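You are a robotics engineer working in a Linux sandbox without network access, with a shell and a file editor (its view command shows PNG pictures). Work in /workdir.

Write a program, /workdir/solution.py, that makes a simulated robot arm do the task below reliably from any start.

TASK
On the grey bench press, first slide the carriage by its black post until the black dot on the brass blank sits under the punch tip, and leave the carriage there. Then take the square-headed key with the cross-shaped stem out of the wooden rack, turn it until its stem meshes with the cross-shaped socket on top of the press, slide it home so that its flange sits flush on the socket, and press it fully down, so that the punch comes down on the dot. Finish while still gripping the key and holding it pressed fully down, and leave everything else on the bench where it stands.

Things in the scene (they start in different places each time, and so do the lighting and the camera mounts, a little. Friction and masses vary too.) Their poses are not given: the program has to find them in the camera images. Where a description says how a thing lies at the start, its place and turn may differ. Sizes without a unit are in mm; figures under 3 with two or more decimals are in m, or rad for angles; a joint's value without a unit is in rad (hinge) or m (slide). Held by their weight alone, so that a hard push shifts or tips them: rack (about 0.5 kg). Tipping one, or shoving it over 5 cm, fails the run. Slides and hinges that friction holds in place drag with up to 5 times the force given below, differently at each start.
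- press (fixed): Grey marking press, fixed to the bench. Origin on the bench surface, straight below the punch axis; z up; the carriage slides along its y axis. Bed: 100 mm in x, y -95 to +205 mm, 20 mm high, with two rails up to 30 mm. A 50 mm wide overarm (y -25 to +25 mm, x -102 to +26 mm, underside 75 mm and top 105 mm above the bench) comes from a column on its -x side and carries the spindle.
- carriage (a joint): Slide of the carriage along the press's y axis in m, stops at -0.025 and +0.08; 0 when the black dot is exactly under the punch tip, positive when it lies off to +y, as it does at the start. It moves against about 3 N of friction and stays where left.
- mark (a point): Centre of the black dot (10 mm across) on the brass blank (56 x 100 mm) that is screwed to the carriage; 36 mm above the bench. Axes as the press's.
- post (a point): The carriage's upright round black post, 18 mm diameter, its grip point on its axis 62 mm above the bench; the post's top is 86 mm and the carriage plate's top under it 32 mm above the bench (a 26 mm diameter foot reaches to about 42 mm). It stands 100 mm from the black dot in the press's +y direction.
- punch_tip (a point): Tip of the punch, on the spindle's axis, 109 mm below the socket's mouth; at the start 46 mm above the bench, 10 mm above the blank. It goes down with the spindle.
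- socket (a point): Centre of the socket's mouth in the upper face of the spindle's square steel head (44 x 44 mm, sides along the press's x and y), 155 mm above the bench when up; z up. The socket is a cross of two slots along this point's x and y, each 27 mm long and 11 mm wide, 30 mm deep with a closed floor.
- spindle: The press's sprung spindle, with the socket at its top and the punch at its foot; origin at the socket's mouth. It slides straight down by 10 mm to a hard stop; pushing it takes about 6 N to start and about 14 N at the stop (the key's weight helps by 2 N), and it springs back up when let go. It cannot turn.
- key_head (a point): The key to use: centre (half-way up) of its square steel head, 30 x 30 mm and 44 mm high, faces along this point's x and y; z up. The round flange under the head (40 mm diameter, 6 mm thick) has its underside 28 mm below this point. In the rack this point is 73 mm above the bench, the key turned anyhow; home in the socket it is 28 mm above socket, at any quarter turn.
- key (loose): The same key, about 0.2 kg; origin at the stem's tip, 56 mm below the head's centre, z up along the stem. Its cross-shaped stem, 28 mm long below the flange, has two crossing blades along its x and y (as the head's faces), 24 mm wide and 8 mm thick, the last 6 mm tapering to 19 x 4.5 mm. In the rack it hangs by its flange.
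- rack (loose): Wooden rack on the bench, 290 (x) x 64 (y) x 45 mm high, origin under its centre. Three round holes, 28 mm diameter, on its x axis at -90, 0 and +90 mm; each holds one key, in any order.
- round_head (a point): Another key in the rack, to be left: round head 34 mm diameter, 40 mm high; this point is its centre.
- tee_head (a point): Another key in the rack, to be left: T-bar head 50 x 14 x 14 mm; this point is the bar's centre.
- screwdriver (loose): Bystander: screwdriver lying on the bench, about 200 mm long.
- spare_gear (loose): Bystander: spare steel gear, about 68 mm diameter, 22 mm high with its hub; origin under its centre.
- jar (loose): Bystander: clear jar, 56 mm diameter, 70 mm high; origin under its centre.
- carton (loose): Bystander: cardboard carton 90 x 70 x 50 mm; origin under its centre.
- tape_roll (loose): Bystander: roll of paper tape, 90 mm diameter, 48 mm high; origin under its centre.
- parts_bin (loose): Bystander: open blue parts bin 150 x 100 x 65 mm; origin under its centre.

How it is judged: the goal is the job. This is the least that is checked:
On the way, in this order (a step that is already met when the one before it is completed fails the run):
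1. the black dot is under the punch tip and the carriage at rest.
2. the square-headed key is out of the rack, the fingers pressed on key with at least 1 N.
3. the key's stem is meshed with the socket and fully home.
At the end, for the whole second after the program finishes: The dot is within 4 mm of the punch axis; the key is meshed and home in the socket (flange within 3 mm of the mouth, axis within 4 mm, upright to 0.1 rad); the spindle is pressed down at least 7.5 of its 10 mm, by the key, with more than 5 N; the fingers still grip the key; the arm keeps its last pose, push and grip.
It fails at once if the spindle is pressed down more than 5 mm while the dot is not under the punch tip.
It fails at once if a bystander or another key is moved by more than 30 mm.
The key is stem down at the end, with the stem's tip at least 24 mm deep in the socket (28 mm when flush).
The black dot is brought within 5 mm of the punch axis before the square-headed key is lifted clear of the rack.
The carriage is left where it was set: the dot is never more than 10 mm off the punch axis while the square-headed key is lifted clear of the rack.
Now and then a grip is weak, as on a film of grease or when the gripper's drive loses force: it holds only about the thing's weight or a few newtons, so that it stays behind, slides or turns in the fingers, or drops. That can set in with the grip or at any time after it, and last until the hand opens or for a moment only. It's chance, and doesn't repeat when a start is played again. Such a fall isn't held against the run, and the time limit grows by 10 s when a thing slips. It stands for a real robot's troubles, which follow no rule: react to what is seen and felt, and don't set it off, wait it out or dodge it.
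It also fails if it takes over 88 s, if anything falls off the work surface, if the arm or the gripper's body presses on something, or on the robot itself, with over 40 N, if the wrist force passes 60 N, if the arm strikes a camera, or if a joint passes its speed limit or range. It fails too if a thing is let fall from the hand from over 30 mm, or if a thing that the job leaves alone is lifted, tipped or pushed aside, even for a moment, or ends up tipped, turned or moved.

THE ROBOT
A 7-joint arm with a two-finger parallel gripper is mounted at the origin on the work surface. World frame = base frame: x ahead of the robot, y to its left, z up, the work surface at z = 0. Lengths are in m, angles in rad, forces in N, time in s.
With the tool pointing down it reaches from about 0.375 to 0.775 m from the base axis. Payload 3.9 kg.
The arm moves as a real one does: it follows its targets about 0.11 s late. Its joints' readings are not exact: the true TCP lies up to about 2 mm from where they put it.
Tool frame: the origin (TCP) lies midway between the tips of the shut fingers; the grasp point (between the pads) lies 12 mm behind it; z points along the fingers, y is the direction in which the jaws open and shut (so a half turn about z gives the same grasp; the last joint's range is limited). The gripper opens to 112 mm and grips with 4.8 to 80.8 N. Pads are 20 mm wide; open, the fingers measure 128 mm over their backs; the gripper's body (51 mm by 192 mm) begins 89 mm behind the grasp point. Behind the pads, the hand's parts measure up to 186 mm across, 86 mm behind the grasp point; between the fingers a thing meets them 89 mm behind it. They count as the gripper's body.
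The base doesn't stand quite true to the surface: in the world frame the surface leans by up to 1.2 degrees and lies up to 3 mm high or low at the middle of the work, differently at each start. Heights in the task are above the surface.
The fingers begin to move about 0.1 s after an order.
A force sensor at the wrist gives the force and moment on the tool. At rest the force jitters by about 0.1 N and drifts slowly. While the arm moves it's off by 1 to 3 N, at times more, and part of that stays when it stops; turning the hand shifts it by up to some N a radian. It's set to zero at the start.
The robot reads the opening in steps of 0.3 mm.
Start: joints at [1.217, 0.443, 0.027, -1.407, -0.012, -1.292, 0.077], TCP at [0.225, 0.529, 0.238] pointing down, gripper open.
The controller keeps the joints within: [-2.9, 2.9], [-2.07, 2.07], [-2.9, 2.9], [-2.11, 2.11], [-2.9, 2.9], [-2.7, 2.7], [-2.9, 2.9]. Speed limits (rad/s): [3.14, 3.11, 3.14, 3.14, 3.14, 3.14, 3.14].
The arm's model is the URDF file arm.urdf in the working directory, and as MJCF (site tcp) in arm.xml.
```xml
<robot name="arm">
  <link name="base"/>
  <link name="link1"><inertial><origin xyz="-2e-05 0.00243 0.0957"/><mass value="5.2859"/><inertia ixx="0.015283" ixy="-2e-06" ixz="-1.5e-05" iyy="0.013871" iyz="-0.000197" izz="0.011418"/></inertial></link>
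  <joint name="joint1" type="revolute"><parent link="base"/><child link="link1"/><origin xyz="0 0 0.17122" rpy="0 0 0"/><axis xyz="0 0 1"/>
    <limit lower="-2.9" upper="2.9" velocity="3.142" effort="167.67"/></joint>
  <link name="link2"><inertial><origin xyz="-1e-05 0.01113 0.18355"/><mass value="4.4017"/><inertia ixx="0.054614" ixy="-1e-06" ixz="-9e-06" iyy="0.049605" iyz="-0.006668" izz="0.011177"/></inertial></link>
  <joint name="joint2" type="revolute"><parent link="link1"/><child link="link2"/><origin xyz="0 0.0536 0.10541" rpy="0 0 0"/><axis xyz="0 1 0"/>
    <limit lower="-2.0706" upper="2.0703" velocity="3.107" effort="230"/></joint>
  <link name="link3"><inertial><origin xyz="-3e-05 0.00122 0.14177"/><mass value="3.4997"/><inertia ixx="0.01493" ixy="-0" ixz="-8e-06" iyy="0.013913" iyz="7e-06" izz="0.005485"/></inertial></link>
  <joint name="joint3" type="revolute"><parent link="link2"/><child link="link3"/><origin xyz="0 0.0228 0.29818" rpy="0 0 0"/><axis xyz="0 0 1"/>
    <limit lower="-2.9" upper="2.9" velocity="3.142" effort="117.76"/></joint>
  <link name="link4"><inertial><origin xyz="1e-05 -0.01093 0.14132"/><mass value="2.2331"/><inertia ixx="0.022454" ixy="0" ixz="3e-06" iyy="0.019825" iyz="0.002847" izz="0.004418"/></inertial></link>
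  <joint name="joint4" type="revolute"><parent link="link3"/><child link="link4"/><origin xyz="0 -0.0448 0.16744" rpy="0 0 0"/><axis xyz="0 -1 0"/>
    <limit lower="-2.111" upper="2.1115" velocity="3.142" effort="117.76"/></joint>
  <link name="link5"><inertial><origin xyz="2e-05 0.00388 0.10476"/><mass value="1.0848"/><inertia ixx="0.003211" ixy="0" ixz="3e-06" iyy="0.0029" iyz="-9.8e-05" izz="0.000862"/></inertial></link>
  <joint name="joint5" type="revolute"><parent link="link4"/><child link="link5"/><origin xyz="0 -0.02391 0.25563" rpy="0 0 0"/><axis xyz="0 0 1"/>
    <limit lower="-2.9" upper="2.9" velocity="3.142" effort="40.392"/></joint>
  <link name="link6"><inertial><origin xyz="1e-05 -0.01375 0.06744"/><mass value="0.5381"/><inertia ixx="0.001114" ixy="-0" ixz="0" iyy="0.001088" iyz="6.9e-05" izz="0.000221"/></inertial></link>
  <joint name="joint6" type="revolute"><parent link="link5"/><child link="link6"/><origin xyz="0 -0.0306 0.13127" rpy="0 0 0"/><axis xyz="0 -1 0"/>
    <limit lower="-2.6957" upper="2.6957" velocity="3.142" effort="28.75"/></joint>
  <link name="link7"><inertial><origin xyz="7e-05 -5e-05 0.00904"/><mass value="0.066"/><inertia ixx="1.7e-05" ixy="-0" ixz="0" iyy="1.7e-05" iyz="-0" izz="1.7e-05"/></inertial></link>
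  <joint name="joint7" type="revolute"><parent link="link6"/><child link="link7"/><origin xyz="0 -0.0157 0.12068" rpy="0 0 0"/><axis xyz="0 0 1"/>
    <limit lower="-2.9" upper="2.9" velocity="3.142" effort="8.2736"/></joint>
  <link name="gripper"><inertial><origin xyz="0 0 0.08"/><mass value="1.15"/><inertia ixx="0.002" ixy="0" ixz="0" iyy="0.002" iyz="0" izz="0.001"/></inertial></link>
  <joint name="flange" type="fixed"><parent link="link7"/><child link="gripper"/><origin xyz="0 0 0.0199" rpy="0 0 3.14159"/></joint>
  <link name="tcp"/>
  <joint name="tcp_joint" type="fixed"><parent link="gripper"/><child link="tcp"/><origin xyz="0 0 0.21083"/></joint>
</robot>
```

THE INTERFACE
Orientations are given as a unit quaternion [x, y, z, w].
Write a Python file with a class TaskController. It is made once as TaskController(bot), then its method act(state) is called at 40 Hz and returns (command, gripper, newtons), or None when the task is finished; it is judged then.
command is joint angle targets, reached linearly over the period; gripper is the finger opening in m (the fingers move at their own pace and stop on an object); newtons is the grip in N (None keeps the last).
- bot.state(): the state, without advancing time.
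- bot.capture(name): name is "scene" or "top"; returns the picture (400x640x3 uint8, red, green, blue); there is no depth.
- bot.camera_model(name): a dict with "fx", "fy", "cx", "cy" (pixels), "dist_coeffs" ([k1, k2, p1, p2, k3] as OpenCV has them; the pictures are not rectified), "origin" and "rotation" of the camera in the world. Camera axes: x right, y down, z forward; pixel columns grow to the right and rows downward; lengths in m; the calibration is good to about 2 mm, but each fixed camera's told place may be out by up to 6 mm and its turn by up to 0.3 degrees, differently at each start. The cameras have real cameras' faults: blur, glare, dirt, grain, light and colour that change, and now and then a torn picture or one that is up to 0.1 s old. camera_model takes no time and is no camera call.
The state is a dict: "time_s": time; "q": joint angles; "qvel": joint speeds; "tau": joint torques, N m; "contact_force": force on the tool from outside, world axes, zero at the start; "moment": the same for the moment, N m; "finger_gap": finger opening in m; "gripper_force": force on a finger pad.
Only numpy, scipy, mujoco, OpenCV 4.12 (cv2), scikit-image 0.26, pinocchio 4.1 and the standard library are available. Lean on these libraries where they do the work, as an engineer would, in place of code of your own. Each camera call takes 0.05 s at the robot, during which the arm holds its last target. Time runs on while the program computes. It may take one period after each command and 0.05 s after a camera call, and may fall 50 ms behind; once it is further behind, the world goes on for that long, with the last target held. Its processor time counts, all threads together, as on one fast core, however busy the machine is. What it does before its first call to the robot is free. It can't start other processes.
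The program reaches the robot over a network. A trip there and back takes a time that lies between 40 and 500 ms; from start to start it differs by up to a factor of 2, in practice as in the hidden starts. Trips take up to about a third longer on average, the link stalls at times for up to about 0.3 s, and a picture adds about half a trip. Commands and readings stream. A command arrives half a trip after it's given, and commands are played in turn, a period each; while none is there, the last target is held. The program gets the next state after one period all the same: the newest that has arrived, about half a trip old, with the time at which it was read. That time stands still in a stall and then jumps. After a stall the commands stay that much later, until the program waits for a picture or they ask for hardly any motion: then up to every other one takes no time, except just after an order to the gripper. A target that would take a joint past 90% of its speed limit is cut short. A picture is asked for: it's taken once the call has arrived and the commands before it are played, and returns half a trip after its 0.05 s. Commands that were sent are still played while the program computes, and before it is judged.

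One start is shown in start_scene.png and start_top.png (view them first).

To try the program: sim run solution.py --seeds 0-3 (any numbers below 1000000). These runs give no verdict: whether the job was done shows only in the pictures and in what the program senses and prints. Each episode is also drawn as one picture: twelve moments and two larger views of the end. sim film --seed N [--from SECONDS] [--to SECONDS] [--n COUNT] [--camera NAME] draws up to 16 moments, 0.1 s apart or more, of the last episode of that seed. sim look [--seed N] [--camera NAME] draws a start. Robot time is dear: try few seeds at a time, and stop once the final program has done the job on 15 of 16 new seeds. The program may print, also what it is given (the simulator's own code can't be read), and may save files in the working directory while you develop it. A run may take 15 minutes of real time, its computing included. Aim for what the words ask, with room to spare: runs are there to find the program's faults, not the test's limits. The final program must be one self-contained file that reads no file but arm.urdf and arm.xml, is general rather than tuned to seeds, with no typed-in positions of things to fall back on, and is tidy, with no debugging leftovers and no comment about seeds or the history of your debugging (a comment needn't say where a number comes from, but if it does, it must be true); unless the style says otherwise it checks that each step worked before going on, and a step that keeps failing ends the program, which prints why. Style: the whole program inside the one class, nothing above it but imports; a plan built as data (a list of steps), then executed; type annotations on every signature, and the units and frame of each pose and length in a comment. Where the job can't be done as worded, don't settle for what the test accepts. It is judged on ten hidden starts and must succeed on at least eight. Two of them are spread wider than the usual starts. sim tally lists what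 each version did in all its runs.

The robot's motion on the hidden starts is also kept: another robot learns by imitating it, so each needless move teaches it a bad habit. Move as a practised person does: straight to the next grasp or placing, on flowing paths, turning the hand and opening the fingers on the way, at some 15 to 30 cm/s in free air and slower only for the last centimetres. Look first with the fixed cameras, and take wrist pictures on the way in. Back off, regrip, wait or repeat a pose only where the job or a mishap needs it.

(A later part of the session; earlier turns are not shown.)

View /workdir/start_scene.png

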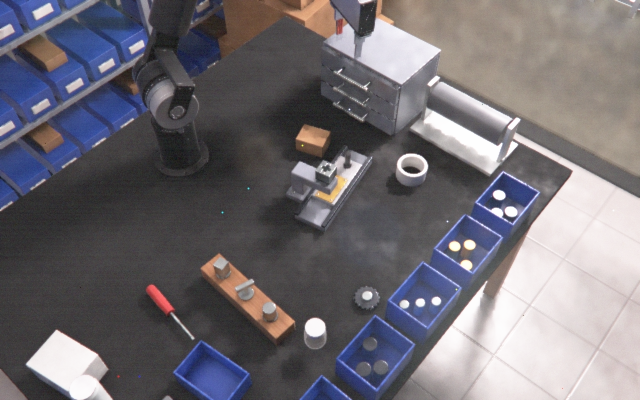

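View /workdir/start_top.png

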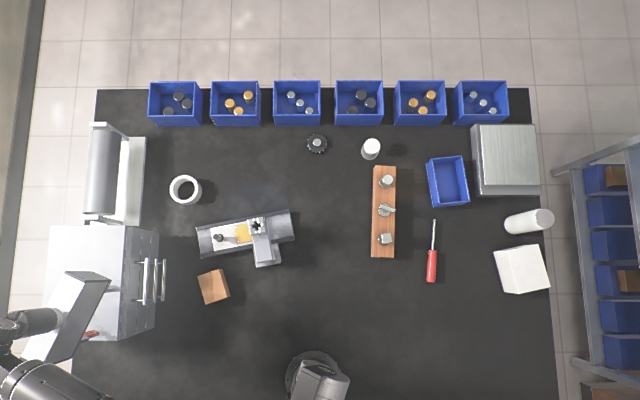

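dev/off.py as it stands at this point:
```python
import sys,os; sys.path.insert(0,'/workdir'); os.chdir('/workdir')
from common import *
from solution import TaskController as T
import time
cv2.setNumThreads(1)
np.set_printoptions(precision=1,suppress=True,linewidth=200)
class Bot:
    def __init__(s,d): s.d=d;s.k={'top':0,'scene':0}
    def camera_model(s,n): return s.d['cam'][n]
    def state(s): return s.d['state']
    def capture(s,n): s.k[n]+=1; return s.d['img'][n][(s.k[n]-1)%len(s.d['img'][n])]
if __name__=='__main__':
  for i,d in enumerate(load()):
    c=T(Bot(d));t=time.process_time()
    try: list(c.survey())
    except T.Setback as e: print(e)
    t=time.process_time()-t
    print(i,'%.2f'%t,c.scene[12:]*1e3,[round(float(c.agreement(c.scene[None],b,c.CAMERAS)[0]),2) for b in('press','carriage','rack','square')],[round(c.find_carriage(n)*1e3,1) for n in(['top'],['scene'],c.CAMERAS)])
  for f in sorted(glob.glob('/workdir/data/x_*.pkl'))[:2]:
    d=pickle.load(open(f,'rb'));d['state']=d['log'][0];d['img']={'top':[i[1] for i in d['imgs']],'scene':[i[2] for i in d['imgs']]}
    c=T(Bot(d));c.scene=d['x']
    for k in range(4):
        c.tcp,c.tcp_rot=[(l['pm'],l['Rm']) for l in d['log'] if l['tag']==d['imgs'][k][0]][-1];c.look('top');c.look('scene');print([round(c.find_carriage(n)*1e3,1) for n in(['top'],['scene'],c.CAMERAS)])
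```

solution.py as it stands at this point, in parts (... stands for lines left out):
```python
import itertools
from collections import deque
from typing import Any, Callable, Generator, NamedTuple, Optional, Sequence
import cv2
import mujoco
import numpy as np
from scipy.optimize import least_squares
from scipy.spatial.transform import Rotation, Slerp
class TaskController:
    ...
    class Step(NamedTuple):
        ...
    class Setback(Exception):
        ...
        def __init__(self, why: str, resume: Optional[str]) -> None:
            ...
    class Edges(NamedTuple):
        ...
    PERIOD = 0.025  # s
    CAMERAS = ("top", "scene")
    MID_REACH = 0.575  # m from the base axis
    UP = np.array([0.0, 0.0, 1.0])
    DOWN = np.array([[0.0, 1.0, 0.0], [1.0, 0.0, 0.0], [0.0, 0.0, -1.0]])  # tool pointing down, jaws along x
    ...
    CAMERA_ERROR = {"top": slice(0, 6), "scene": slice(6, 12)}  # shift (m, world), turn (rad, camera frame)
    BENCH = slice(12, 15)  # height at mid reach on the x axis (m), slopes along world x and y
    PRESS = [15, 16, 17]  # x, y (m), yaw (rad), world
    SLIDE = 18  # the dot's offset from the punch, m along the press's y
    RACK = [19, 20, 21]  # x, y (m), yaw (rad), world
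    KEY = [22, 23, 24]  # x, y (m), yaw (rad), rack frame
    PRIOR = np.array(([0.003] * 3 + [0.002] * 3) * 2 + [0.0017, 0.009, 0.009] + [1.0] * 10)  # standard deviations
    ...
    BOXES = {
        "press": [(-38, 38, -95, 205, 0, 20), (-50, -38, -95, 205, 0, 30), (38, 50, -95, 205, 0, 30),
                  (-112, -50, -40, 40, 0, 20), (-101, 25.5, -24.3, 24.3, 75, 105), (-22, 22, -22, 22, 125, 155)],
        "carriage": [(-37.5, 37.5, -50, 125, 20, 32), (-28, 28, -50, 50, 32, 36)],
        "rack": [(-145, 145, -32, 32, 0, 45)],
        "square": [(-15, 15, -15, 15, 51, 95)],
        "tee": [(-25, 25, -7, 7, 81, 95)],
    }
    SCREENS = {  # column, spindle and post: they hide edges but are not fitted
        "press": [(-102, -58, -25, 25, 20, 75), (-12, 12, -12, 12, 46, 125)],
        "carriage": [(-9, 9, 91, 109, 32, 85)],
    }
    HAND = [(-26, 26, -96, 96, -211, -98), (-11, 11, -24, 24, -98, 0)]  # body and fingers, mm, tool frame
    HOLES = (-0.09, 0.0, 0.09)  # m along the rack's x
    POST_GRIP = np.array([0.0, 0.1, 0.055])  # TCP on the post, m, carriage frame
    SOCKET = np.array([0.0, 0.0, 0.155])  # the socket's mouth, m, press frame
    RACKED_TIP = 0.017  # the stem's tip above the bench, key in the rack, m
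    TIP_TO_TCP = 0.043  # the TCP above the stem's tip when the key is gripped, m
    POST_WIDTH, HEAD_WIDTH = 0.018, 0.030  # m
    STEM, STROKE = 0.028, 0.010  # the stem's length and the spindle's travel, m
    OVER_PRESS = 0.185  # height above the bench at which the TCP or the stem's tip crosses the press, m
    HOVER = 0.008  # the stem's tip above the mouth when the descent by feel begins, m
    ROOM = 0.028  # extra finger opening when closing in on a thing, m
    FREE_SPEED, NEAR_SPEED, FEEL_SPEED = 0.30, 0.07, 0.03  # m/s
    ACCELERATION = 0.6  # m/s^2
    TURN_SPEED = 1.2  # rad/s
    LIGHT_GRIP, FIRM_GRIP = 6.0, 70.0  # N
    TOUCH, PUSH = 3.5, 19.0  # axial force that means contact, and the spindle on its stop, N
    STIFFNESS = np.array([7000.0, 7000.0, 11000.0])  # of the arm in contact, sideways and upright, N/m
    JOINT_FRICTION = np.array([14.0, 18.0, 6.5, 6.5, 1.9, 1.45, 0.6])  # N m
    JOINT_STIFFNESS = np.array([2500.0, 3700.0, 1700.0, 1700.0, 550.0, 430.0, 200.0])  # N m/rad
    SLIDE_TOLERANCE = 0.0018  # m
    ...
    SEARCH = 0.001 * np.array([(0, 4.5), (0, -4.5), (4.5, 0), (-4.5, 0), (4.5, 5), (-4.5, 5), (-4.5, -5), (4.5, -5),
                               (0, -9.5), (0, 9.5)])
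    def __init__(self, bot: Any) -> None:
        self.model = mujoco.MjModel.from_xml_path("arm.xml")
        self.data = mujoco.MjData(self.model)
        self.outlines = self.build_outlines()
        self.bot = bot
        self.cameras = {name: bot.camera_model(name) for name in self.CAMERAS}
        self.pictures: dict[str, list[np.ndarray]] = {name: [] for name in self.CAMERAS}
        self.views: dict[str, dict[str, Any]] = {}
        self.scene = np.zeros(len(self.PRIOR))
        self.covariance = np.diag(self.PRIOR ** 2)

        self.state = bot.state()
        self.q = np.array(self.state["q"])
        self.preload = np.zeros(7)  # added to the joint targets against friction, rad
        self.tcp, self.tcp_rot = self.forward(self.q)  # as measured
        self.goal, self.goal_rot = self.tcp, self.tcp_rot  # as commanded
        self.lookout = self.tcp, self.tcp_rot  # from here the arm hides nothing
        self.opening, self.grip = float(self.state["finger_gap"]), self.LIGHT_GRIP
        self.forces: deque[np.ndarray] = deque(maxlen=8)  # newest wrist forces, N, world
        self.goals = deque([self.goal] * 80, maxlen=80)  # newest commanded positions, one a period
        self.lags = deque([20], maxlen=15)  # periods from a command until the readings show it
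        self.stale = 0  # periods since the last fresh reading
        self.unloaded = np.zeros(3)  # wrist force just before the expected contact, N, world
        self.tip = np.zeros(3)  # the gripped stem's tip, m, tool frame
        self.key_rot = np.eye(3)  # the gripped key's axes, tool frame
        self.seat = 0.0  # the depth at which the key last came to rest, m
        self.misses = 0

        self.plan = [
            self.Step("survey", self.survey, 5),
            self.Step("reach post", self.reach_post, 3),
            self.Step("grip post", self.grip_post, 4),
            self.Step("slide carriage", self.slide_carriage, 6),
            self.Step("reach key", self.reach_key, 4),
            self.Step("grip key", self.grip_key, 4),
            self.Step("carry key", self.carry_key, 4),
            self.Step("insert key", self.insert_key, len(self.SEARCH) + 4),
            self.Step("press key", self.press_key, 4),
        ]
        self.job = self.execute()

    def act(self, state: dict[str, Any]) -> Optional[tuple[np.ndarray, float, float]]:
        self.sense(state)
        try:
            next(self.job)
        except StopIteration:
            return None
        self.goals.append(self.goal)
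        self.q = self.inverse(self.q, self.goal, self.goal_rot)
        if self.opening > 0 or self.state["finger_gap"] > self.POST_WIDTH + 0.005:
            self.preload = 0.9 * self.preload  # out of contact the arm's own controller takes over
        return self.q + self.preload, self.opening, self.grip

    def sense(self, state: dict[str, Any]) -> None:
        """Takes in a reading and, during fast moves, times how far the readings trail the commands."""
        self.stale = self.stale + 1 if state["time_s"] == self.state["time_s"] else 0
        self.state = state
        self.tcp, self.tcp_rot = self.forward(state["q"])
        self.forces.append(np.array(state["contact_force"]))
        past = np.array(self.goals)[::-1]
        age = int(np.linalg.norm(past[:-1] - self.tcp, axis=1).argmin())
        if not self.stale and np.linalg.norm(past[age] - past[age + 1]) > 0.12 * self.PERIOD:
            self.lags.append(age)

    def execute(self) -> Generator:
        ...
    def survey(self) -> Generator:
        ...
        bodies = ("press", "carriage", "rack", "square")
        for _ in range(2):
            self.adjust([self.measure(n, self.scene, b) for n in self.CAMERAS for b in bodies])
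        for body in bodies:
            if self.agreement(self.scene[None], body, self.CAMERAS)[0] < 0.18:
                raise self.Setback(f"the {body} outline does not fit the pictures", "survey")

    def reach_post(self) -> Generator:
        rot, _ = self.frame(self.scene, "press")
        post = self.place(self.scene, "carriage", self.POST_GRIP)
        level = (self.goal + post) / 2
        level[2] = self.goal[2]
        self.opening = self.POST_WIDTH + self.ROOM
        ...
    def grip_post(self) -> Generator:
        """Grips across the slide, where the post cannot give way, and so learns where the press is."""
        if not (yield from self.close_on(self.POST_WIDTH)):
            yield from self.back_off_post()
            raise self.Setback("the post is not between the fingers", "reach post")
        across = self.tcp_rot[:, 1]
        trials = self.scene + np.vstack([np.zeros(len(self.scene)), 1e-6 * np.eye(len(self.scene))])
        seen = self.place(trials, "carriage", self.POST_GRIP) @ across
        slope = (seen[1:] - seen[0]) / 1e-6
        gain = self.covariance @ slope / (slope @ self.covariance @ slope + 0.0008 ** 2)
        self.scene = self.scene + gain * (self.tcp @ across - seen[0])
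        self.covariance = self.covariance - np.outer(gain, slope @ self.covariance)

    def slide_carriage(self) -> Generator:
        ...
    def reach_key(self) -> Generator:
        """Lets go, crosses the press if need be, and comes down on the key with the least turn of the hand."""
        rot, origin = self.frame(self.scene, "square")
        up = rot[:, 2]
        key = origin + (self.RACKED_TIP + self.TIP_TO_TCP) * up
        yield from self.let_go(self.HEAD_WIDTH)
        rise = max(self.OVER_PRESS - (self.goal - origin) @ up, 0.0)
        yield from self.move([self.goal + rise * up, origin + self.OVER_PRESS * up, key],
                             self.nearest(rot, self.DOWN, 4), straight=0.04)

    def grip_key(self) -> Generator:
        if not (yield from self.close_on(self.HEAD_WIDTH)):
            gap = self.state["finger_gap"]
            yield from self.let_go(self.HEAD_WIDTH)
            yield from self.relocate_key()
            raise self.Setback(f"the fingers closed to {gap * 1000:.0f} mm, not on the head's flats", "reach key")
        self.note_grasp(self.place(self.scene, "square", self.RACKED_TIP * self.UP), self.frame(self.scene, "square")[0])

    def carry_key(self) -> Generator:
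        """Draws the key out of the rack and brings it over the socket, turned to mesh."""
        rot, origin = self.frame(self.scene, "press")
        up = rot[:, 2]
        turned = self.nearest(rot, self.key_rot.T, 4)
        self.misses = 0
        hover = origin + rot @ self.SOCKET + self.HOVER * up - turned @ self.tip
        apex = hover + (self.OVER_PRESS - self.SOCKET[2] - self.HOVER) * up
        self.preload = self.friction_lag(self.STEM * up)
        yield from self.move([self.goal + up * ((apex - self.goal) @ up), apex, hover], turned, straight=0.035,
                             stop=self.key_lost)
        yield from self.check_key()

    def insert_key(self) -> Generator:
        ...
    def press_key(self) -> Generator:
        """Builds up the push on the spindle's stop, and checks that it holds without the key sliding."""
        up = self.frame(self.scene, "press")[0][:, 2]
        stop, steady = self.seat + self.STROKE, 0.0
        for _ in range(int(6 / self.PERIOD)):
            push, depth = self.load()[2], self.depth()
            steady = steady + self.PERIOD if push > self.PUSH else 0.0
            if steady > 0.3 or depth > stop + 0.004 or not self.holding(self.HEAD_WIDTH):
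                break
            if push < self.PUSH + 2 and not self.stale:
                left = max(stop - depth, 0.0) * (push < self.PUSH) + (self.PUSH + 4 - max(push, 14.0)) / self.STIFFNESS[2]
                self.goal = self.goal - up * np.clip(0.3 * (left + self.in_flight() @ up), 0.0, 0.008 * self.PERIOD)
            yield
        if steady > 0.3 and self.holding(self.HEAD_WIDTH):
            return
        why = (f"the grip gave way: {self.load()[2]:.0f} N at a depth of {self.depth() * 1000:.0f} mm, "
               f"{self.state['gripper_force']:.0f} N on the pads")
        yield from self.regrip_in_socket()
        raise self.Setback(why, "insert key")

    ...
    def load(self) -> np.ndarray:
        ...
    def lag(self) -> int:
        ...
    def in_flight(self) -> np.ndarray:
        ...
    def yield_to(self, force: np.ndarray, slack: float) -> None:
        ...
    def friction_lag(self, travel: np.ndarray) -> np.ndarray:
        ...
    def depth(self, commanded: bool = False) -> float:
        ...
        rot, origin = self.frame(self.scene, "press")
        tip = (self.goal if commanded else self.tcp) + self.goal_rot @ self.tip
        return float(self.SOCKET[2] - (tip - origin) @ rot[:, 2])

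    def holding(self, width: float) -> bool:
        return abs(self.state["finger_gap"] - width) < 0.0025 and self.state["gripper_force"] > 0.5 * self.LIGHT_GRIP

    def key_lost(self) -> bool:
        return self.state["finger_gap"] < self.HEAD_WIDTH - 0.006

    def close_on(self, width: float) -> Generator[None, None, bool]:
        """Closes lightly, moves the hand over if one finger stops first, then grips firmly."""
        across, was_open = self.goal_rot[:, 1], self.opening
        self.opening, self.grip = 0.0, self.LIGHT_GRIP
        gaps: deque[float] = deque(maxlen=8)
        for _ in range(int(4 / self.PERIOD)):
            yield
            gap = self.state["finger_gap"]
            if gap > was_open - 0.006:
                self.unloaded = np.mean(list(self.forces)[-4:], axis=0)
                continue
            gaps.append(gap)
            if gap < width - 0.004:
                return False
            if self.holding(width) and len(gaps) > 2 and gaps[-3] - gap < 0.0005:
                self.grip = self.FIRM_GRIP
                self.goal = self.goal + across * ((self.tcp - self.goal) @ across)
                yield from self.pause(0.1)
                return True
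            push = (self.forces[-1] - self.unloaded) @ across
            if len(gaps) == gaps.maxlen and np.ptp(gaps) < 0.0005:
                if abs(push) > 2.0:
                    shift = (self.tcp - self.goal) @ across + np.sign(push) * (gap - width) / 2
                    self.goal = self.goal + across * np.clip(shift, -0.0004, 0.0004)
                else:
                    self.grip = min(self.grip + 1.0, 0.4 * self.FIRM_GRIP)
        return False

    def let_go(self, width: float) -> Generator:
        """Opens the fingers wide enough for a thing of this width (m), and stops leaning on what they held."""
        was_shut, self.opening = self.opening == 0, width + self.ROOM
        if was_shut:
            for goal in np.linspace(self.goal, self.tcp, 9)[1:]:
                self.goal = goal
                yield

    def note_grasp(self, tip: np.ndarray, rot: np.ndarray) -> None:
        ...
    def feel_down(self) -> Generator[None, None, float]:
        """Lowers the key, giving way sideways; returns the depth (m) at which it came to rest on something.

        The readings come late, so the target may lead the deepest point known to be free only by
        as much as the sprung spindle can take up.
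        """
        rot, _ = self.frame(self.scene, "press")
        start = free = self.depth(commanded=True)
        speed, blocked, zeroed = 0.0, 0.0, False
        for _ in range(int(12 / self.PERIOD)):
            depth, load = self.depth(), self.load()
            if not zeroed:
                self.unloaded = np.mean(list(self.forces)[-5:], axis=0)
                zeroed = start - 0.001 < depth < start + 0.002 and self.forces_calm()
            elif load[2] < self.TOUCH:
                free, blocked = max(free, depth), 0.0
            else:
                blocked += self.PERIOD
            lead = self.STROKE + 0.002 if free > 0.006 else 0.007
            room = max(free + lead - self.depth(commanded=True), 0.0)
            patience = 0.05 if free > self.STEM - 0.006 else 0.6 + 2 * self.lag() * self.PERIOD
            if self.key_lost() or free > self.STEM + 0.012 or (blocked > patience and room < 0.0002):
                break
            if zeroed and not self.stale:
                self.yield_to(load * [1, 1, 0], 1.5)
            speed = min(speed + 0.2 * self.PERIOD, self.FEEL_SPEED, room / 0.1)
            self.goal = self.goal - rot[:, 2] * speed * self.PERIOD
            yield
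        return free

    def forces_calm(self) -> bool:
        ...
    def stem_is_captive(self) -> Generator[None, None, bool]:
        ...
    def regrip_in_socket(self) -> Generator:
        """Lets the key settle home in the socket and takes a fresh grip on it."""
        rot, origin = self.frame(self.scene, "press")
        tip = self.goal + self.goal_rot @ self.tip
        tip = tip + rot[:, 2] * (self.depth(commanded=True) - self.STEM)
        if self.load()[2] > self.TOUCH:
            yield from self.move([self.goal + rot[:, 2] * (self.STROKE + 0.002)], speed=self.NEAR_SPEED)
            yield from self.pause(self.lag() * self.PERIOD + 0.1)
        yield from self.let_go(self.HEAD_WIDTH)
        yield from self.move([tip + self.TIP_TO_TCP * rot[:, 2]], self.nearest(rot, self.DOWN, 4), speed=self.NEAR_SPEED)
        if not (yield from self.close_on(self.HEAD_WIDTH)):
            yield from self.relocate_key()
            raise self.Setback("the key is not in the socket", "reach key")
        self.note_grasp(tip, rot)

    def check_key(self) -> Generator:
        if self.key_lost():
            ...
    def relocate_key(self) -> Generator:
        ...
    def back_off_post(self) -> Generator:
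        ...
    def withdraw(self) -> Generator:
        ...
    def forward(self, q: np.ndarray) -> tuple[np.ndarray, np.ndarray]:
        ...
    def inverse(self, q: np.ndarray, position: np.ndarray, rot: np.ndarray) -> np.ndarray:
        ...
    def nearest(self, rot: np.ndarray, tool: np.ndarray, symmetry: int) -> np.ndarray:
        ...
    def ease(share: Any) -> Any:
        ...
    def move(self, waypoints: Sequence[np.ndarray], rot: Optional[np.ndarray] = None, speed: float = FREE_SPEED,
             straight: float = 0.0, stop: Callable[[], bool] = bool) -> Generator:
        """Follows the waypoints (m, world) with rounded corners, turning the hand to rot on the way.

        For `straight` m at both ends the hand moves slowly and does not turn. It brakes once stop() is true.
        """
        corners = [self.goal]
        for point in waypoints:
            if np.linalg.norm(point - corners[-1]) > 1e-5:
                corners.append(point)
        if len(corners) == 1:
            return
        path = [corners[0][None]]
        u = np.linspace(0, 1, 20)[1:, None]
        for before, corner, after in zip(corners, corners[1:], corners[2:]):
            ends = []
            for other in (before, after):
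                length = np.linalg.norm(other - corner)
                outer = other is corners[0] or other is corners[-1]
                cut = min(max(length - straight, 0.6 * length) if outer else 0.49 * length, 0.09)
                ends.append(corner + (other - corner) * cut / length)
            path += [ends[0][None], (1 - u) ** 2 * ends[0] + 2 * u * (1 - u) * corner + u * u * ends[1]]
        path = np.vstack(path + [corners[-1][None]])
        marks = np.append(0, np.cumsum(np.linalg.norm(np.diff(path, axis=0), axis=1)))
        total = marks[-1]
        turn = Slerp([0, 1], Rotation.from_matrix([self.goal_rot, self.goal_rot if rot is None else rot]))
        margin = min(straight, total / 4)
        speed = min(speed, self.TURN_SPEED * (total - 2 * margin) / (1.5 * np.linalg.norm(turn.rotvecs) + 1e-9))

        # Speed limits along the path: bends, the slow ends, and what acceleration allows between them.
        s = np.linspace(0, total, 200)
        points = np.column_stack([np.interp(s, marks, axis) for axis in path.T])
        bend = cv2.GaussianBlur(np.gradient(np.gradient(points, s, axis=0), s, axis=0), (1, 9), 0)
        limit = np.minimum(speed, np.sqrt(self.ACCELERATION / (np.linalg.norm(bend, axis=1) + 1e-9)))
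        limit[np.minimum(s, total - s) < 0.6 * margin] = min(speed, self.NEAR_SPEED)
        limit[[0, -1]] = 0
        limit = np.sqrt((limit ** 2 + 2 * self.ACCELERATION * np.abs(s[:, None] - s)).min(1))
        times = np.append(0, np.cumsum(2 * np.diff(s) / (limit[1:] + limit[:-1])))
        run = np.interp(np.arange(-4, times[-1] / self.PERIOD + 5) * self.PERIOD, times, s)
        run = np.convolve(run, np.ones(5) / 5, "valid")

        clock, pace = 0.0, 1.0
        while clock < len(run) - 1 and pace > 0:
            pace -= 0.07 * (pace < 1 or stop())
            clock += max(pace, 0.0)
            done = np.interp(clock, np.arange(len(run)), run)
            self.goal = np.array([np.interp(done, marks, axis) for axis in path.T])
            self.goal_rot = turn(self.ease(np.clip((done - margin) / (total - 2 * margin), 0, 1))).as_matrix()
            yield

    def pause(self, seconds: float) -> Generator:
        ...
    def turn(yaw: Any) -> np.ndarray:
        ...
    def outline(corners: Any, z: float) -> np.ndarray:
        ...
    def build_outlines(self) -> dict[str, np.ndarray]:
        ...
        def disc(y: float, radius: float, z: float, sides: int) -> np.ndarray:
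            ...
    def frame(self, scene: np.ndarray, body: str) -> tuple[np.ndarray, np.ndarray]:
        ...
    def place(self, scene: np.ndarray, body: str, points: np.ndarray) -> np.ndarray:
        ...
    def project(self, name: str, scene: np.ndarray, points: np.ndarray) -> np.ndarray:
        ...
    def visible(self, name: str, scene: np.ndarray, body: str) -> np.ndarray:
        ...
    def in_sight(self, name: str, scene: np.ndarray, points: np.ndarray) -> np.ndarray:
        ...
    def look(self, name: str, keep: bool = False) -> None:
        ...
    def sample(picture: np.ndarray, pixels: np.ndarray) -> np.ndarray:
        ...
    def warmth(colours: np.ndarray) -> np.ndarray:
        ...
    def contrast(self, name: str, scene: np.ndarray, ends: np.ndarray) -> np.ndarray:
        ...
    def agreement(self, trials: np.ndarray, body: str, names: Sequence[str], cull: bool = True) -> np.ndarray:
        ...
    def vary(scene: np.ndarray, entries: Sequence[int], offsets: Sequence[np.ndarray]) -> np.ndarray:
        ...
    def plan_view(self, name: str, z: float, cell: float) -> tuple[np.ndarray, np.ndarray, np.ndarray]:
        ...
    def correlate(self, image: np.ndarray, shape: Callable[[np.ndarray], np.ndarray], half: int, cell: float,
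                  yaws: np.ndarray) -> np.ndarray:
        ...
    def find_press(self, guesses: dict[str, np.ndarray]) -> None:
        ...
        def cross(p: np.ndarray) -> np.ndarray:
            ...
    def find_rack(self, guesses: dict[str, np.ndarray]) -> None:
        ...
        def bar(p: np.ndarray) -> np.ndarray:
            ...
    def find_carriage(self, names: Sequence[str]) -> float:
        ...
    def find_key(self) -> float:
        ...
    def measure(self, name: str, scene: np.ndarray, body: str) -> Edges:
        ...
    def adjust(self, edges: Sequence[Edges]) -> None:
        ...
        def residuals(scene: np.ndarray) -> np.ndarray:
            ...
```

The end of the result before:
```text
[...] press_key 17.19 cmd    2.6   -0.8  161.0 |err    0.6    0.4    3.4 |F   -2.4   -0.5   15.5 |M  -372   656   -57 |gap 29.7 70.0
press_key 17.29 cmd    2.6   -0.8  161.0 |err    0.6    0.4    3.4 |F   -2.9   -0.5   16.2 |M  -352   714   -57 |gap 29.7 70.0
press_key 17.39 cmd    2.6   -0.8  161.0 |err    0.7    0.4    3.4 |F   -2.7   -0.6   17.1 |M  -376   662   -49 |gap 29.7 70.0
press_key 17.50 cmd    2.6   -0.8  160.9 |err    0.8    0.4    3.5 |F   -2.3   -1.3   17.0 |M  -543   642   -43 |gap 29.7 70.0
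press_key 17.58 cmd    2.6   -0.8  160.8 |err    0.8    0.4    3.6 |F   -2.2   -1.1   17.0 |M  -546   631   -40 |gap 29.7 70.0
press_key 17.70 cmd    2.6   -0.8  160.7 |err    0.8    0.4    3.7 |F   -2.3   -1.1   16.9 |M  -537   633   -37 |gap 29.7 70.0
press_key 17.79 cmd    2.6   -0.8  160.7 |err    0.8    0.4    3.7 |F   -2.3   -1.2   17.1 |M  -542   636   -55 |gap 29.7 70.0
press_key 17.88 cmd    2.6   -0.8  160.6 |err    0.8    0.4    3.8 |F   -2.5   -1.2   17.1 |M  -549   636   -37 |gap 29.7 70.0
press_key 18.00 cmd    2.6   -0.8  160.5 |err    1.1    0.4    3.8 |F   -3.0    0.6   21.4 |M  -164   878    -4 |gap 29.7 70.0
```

```bash
cd /workdir/dev; cat > an.py <<'E'
from off import *
for f in sorted(glob.glob('/workdir/data/x_*.pkl'))[-6:]:
    d=pickle.load(open(f,'rb'));L=d['log'];d['state']=L[0];d['img']={}
    c=T(Bot(d));x=d['x'].copy();x[18]=0
    I=[l for l in L if l['tag']=='insert_key'];P=[l for l in L if l['tag']=='press_key']
    S=[l for l in L if l['tag']=='slide_carriage'];R=c.frame(x,'press')[0]
    prof=[]
    for im in [i for i in d['imgs'] if i[1]=='scene'][1:]:
        ys=np.arange(-60,-40,.1)
        g=np.stack(np.meshgrid(np.arange(-5,26,1),ys,[36],indexing='ij'),-1)[:,:,0]/1e3
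        w=c.warmth(c.sample(im[2].astype(np.float32),c.project('scene',x,c.place(x,'press',g.reshape(-1,3))).reshape(g.shape[:2]+(2,))).mean(0))
        prof.append(round(50+ys[np.argmax(w>(w[0]+w[-1])/2)],1))
    print('brass edge',prof,'drag %.1f'%((S[-1]['contact_force']-S[-1]['un'])@R[:,1]),'extra push %.1f'%((P[0]['p'][2]-P[-1]['p'][2])*1e3),'pad',[ (round(l['time_s'],2),round(l['gripper_force'])) for l in L if l['tag']=='carry_key'][2:40:6])
E
python an.py
```

```text
brass edge [np.float64(1.0), np.float64(-0.1)] drag 11.4 extra push 1.7 pad [(10.95, 6), (11.1, 69), (11.23, 69), (11.4, 69), (11.55, 69), (11.68, 69), (11.84, 69)]
brass edge [np.float64(1.1), np.float64(1.1)] drag 11.9 extra push 1.5 pad [(11.02, 6), (11.34, 6), (11.49, 70), (11.65, 70), (11.79, 70), (11.93, 70), (12.09, 70)]
brass edge [np.float64(-1.6), np.float64(-1.6)] drag 12.2 extra push 1.0 pad [(10.82, 6), (10.97, 70), (11.12, 70), (11.27, 70), (11.43, 70), (11.57, 70), (11.71, 70)]
brass edge [np.float64(0.3), np.float64(0.2)] drag 11.8 extra push 11.4 pad [(11.93, 6), (12.1, 6), (12.29, 26), (12.44, 26), (12.6, 26), (12.75, 26), (12.91, 26)]
brass edge [np.float64(0.0), np.float64(-0.2)] drag 6.9 extra push 0.9 pad [(11.04, 6), (11.23, 70), (11.38, 70), (11.53, 70), (11.66, 70), (11.8, 70), (11.98, 70)]
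brass edge [np.float64(-1.6), np.float64(-1.7)] drag 11.9 extra push 2.6 pad [(11.11, 6), (11.27, 70), (11.4, 70), (11.57, 70), (11.7, 70), (11.88, 70), (12.02, 70)]
```

```bash
cd /workdir; python - <<'E'
s=open('solution.py').read()
def rep(a,b,n=1):
    global s
    assert s.count(a)>=1,a
    s=s.replace(a,b)
rep('''        if self.opening > 0 or self.state["finger_gap"] > self.POST_WIDTH + 0.005:
            self.preload = 0.9 * self.preload  # out of contact the arm's own controller takes over
''','')
rep('''            self.goal_rot = turn(self.ease''','''            self.preload = 0.9 * self.preload  # in free air the arm's own controller takes up the friction
            self.goal_rot = turn(self.ease''')
rep('''            for goal in np.linspace(self.goal, self.tcp, 9)[1:]:
                self.goal = goal
                yield
''','''            yield from self.pause(0.1)
            for self.goal, self.preload in zip(np.linspace(self.goal, self.tcp, 6), np.linspace(self.preload, 0, 6)):
                yield
''')
rep("lead = self.STROKE + 0.002 if","lead = self.STROKE + 0.003 if")
rep('''    def close_on(self, width: float) -> Generator[None, None, bool]:
        """Closes lightly, moves the hand over if one finger stops first, then grips firmly."""''','''    def close_on(self, width: float, force: float) -> Generator[None, None, bool]:
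        """Closes with a force (N) on a thing of this width (m), moving the hand over if one finger stops first."""''')
rep("self.opening, self.grip = 0.0, self.LIGHT_GRIP","self.opening, self.grip = 0.0, force")
rep('''                self.grip = self.FIRM_GRIP
                self.goal = self.goal + across * ((self.tcp - self.goal) @ across)
                yield from self.pause(0.1)
''','''                self.goal = self.goal + across * ((self.tcp - self.goal) @ across)
''')
rep('''            if len(gaps) == gaps.maxlen and np.ptp(gaps) < 0.0005:
                if abs(push) > 2.0:
                    shift = (self.tcp - self.goal) @ across + np.sign(push) * (gap - width) / 2
                    self.goal = self.goal + across * np.clip(shift, -0.0004, 0.0004)
                else:
                    self.grip = min(self.grip + 1.0, 0.4 * self.FIRM_GRIP)
''','''            if len(gaps) == gaps.maxlen and np.ptp(gaps) < 0.0005 and abs(push) > 2.0:
                shift = (self.tcp - self.goal) @ across + np.sign(push) * (gap - width) / 2
                self.goal = self.goal + across * np.clip(shift, -0.0004, 0.0004)
''')
rep("self.close_on(self.POST_WIDTH)","self.close_on(self.POST_WIDTH, self.LIGHT_GRIP)")
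rep("self.close_on(self.HEAD_WIDTH)","self.close_on(self.HEAD_WIDTH, self.FIRM_GRIP)")
rep('''        across = self.tcp_rot[:, 1]
        trials''','''        self.grip = self.FIRM_GRIP
        yield from self.pause(0.1)
        across = self.tcp_rot[:, 1]
        trials''')
rep('''        self.note_grasp(self.place(self.scene, "square"''','''        yield from self.pause(0.05)
        if self.grip_is_weak():
            why = f"the grip holds only {self.state['gripper_force']:.0f} N"
            yield from self.let_go(self.HEAD_WIDTH)
            yield from self.pause(0.3)
            raise self.Setback(why, "grip key")
        self.note_grasp(self.place(self.scene, "square"''')
rep('''    def key_lost(self)''','''    def grip_is_weak(self) -> bool:
        return self.state["gripper_force"] < 0.6 * self.grip

    def key_lost(self)''')
rep('''        self.preload = self.friction_lag(self.STEM * up)
        yield from self.move([self.goal + up * ((apex - self.goal) @ up), apex, hover], turned, straight=0.035,
                             stop=self.key_lost)
        yield from self.check_key()
''','''        grasp = self.goal
        self.preload = self.friction_lag(self.STEM * up)
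        yield from self.move([grasp + up * ((apex - grasp) @ up), apex, hover], turned, straight=0.035, stop=self.key_lost)
        if self.key_lost() and np.linalg.norm(self.held_at - grasp) < 2 * self.STEM:
            yield from self.let_go(self.HEAD_WIDTH)
            raise self.Setback("the key stayed behind in the rack", "reach key")
        yield from self.check_key()
''')
rep('''        past = np.array(self.goals)[::-1]
''','''        if self.holding(self.HEAD_WIDTH):
            self.held_at = self.tcp
        past = np.array(self.goals)[::-1]
''')
rep('''        self.seat = 0.0''','''        self.held_at = self.tcp  # where the TCP was when the key was last felt in the fingers
        self.seat = 0.0''')
rep('''        rise = max(self.OVER_PRESS - (self.goal - origin) @ up, 0.0)
        yield from self.move([self.goal + rise * up, origin + self.OVER_PRESS * up, key],
                             self.nearest(rot, self.DOWN, 4), straight=0.04)
''','''        height = (self.goal - origin) @ up
        cruise = self.OVER_PRESS if np.linalg.norm(np.cross(self.goal - key, up)) > 0.06 else max(height - 0.03, 0.11)
        yield from self.move([self.goal + max(cruise - height, 0.0) * up, origin + cruise * up, key],
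                             self.nearest(rot, self.DOWN, 4), straight=0.04)
''')
rep('''        if steady > 0.3 and self.holding(self.HEAD_WIDTH):
            return
''','''        in_place = self.depth() < self.STEM + self.STROKE + 0.006
        if steady > 0.3 and self.holding(self.HEAD_WIDTH) and (self.regripped or in_place and not self.grip_is_weak()):
            return
''')
rep('''        self.note_grasp(tip, rot)

    def check''','''        self.note_grasp(tip, rot)
        self.regripped = True

    def check''')
rep('''        self.misses = 0

        self.plan''','''        self.misses = 0  # places tried beside the socket
        self.regripped = False

        self.plan''')
open('solution.py','w').write(s)
E
cat > dev/fault.py <<'E'
import sys; sys.path.insert(0,'/workdir/dev')
import numpy as np, log, json
class TaskController(log.TaskController):
    def __init__(s,bot):
        super().__init__(bot); s.F=json.load(open('/workdir/dev/fault.json')); s.n={}; s.done=set()
    def once(s,k):
        if k in s.F and k not in s.done: s.done.add(k); return True
    def act(s,st):
        tag=s.tag; r=super().act(st)
        if r is None: return r
        q,g,f=r; s.n[s.tag]=n=s.n.get(s.tag,0)+1
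        if s.tag=='reach_post' and False: pass
        if s.tag=='slide_carriage' and 'post' in s.F and s.F['post'][0]<=n<s.F['post'][1]: g=.021
        if s.tag=='carry_key' and 'drop' in s.F and s.F['drop'][0]<=n<s.F['drop'][1]: g=s.F['drop'][2]
        return q,g,f
    def survey(s):
        yield from super().survey()
        if s.once('bias'):
            b=np.array(s.F['bias'])/1e3
            s.scene[15:17]+=b; s.scene[19:21]+=b; s.scene[0:2]+=b; s.scene[6:8]+=b
    def note_grasp(s,tip,rot):
        super().note_grasp(tip,rot)
        if s.once('tip'): s.tip=s.tip+np.array(s.F['tip'])/1e3
E
echo '{"bias":[7,3],"tip":[-5,0,0],"post":[14,60],"drop":[0,30,0.034]}' > dev/fault.json; sed -i "s/if s.once('tip'):/if 'tip' in s.F and not s.regripped and s.tag=='grip_key':/" dev/fault.py
sim run dev/fault.py --seeds 11-12
```

```text
seed 11: ran (41.88 s, 0.57 s of it while the program computed)
  peaks (forces smoothed over 0.04 s; joint_speed as a share of its limit): {'wrist_N': 27.36, 'joint_speed': 0.27}
  printed:
      carriage ('top', 'scene') 30.75
      id 1799217852739840767 [ 464.2   37.8 -328.    31.2  435.6 -169.3  139.5   -0.1    0.6 -544.9]
      touch [ 1.4 -0.4]
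      carriage ['scene'] 17.0
      carriage ('top', 'scene') 16.75
    7.7 s, slide carriage: the post slipped; the dot is 16.8 mm off the punch
      touch [ 1.4 -0.5]
      carriage ['scene'] 0.25
    The dot is 0.5 mm off the punch.
    16.0 s, carry key: the key stayed behind in the rack
    23.6 s, insert key: the stem landed beside the socket, at a depth of -7.3 mm
    36.3 s, insert key: the stem landed beside the socket, at a depth of -3.0 mm
      insert: 17.9s maxlat [ 1.7  2.9 10.9] shift [ 0.4 -4.2]
    Done: the stem's tip is 41.2 mm below the raised socket's mouth, pressed with 29 N.
      survey 0.0s 0N | reach_post 2.8s 3N | grip_post 1.8s 14N | slide_carriage 3.1s 15N | reach_key 4.8s 9N | grip_key 1.7s 2N | carry_key 4.2s 3N | insert_key 18.0s 9N | press_key 0.6s 29N lag 20
      rack moved [array([ 0.,  0., -3.]), array([0. , 0.5, 0. ])] carriage 0.5
seed 12: ran (16.4 s, 0.52 s of it while the program computed)
  peaks (forces smoothed over 0.04 s; joint_speed as a share of its limit): {'wrist_N': 18.37, 'joint_speed': 0.21}
  printed:
      carriage ('top', 'scene') 40.25
      id 1799217852714915985 [ 525.   189.8 -232.1   40.4  455.7  -92.   118.8   -0.7    0.6  683.2]
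      touch [-9.3  2.1]
      carriage ['scene'] 28.0
      carriage ('top', 'scene') 28.5
    8.9 s, slide carriage: the post slipped; the dot is 28.5 mm off the punch
      touch [-9.7  2.2]
      carriage ['scene'] 3.0
    11.3 s, slide carriage: the dot is 2.6 mm off the punch
      carriage ['scene'] -2.75
    12.1 s, slide carriage: the dot is -2.0 mm off the punch
      carriage ['scene'] -2.75
    12.9 s, slide carriage: the dot is -2.4 mm off the punch
      carriage ['scene'] -2.5
    13.7 s, slide carriage: the dot is -2.4 mm off the punch
      carriage ['scene'] -2.5
    14.4 s, slide carriage: the dot is -2.5 mm off the punch
    Giving up at 'slide carriage': the dot is -2.5 mm off the punch
      survey 0.0s 0N | reach_post 2.6s 3N | grip_post 3.1s 18N | slide_carriage 5.9s 19N lag 18
      rack moved [array([ 0. , -0.5, -3. ]), array([0.5, 0. , 3. ])] carriage -1.2
seed 11 drawn, picture: /workdir/pics/film_33_11.png
seed 12 drawn, picture: /workdir/pics/film_33_12.png
2 run
```

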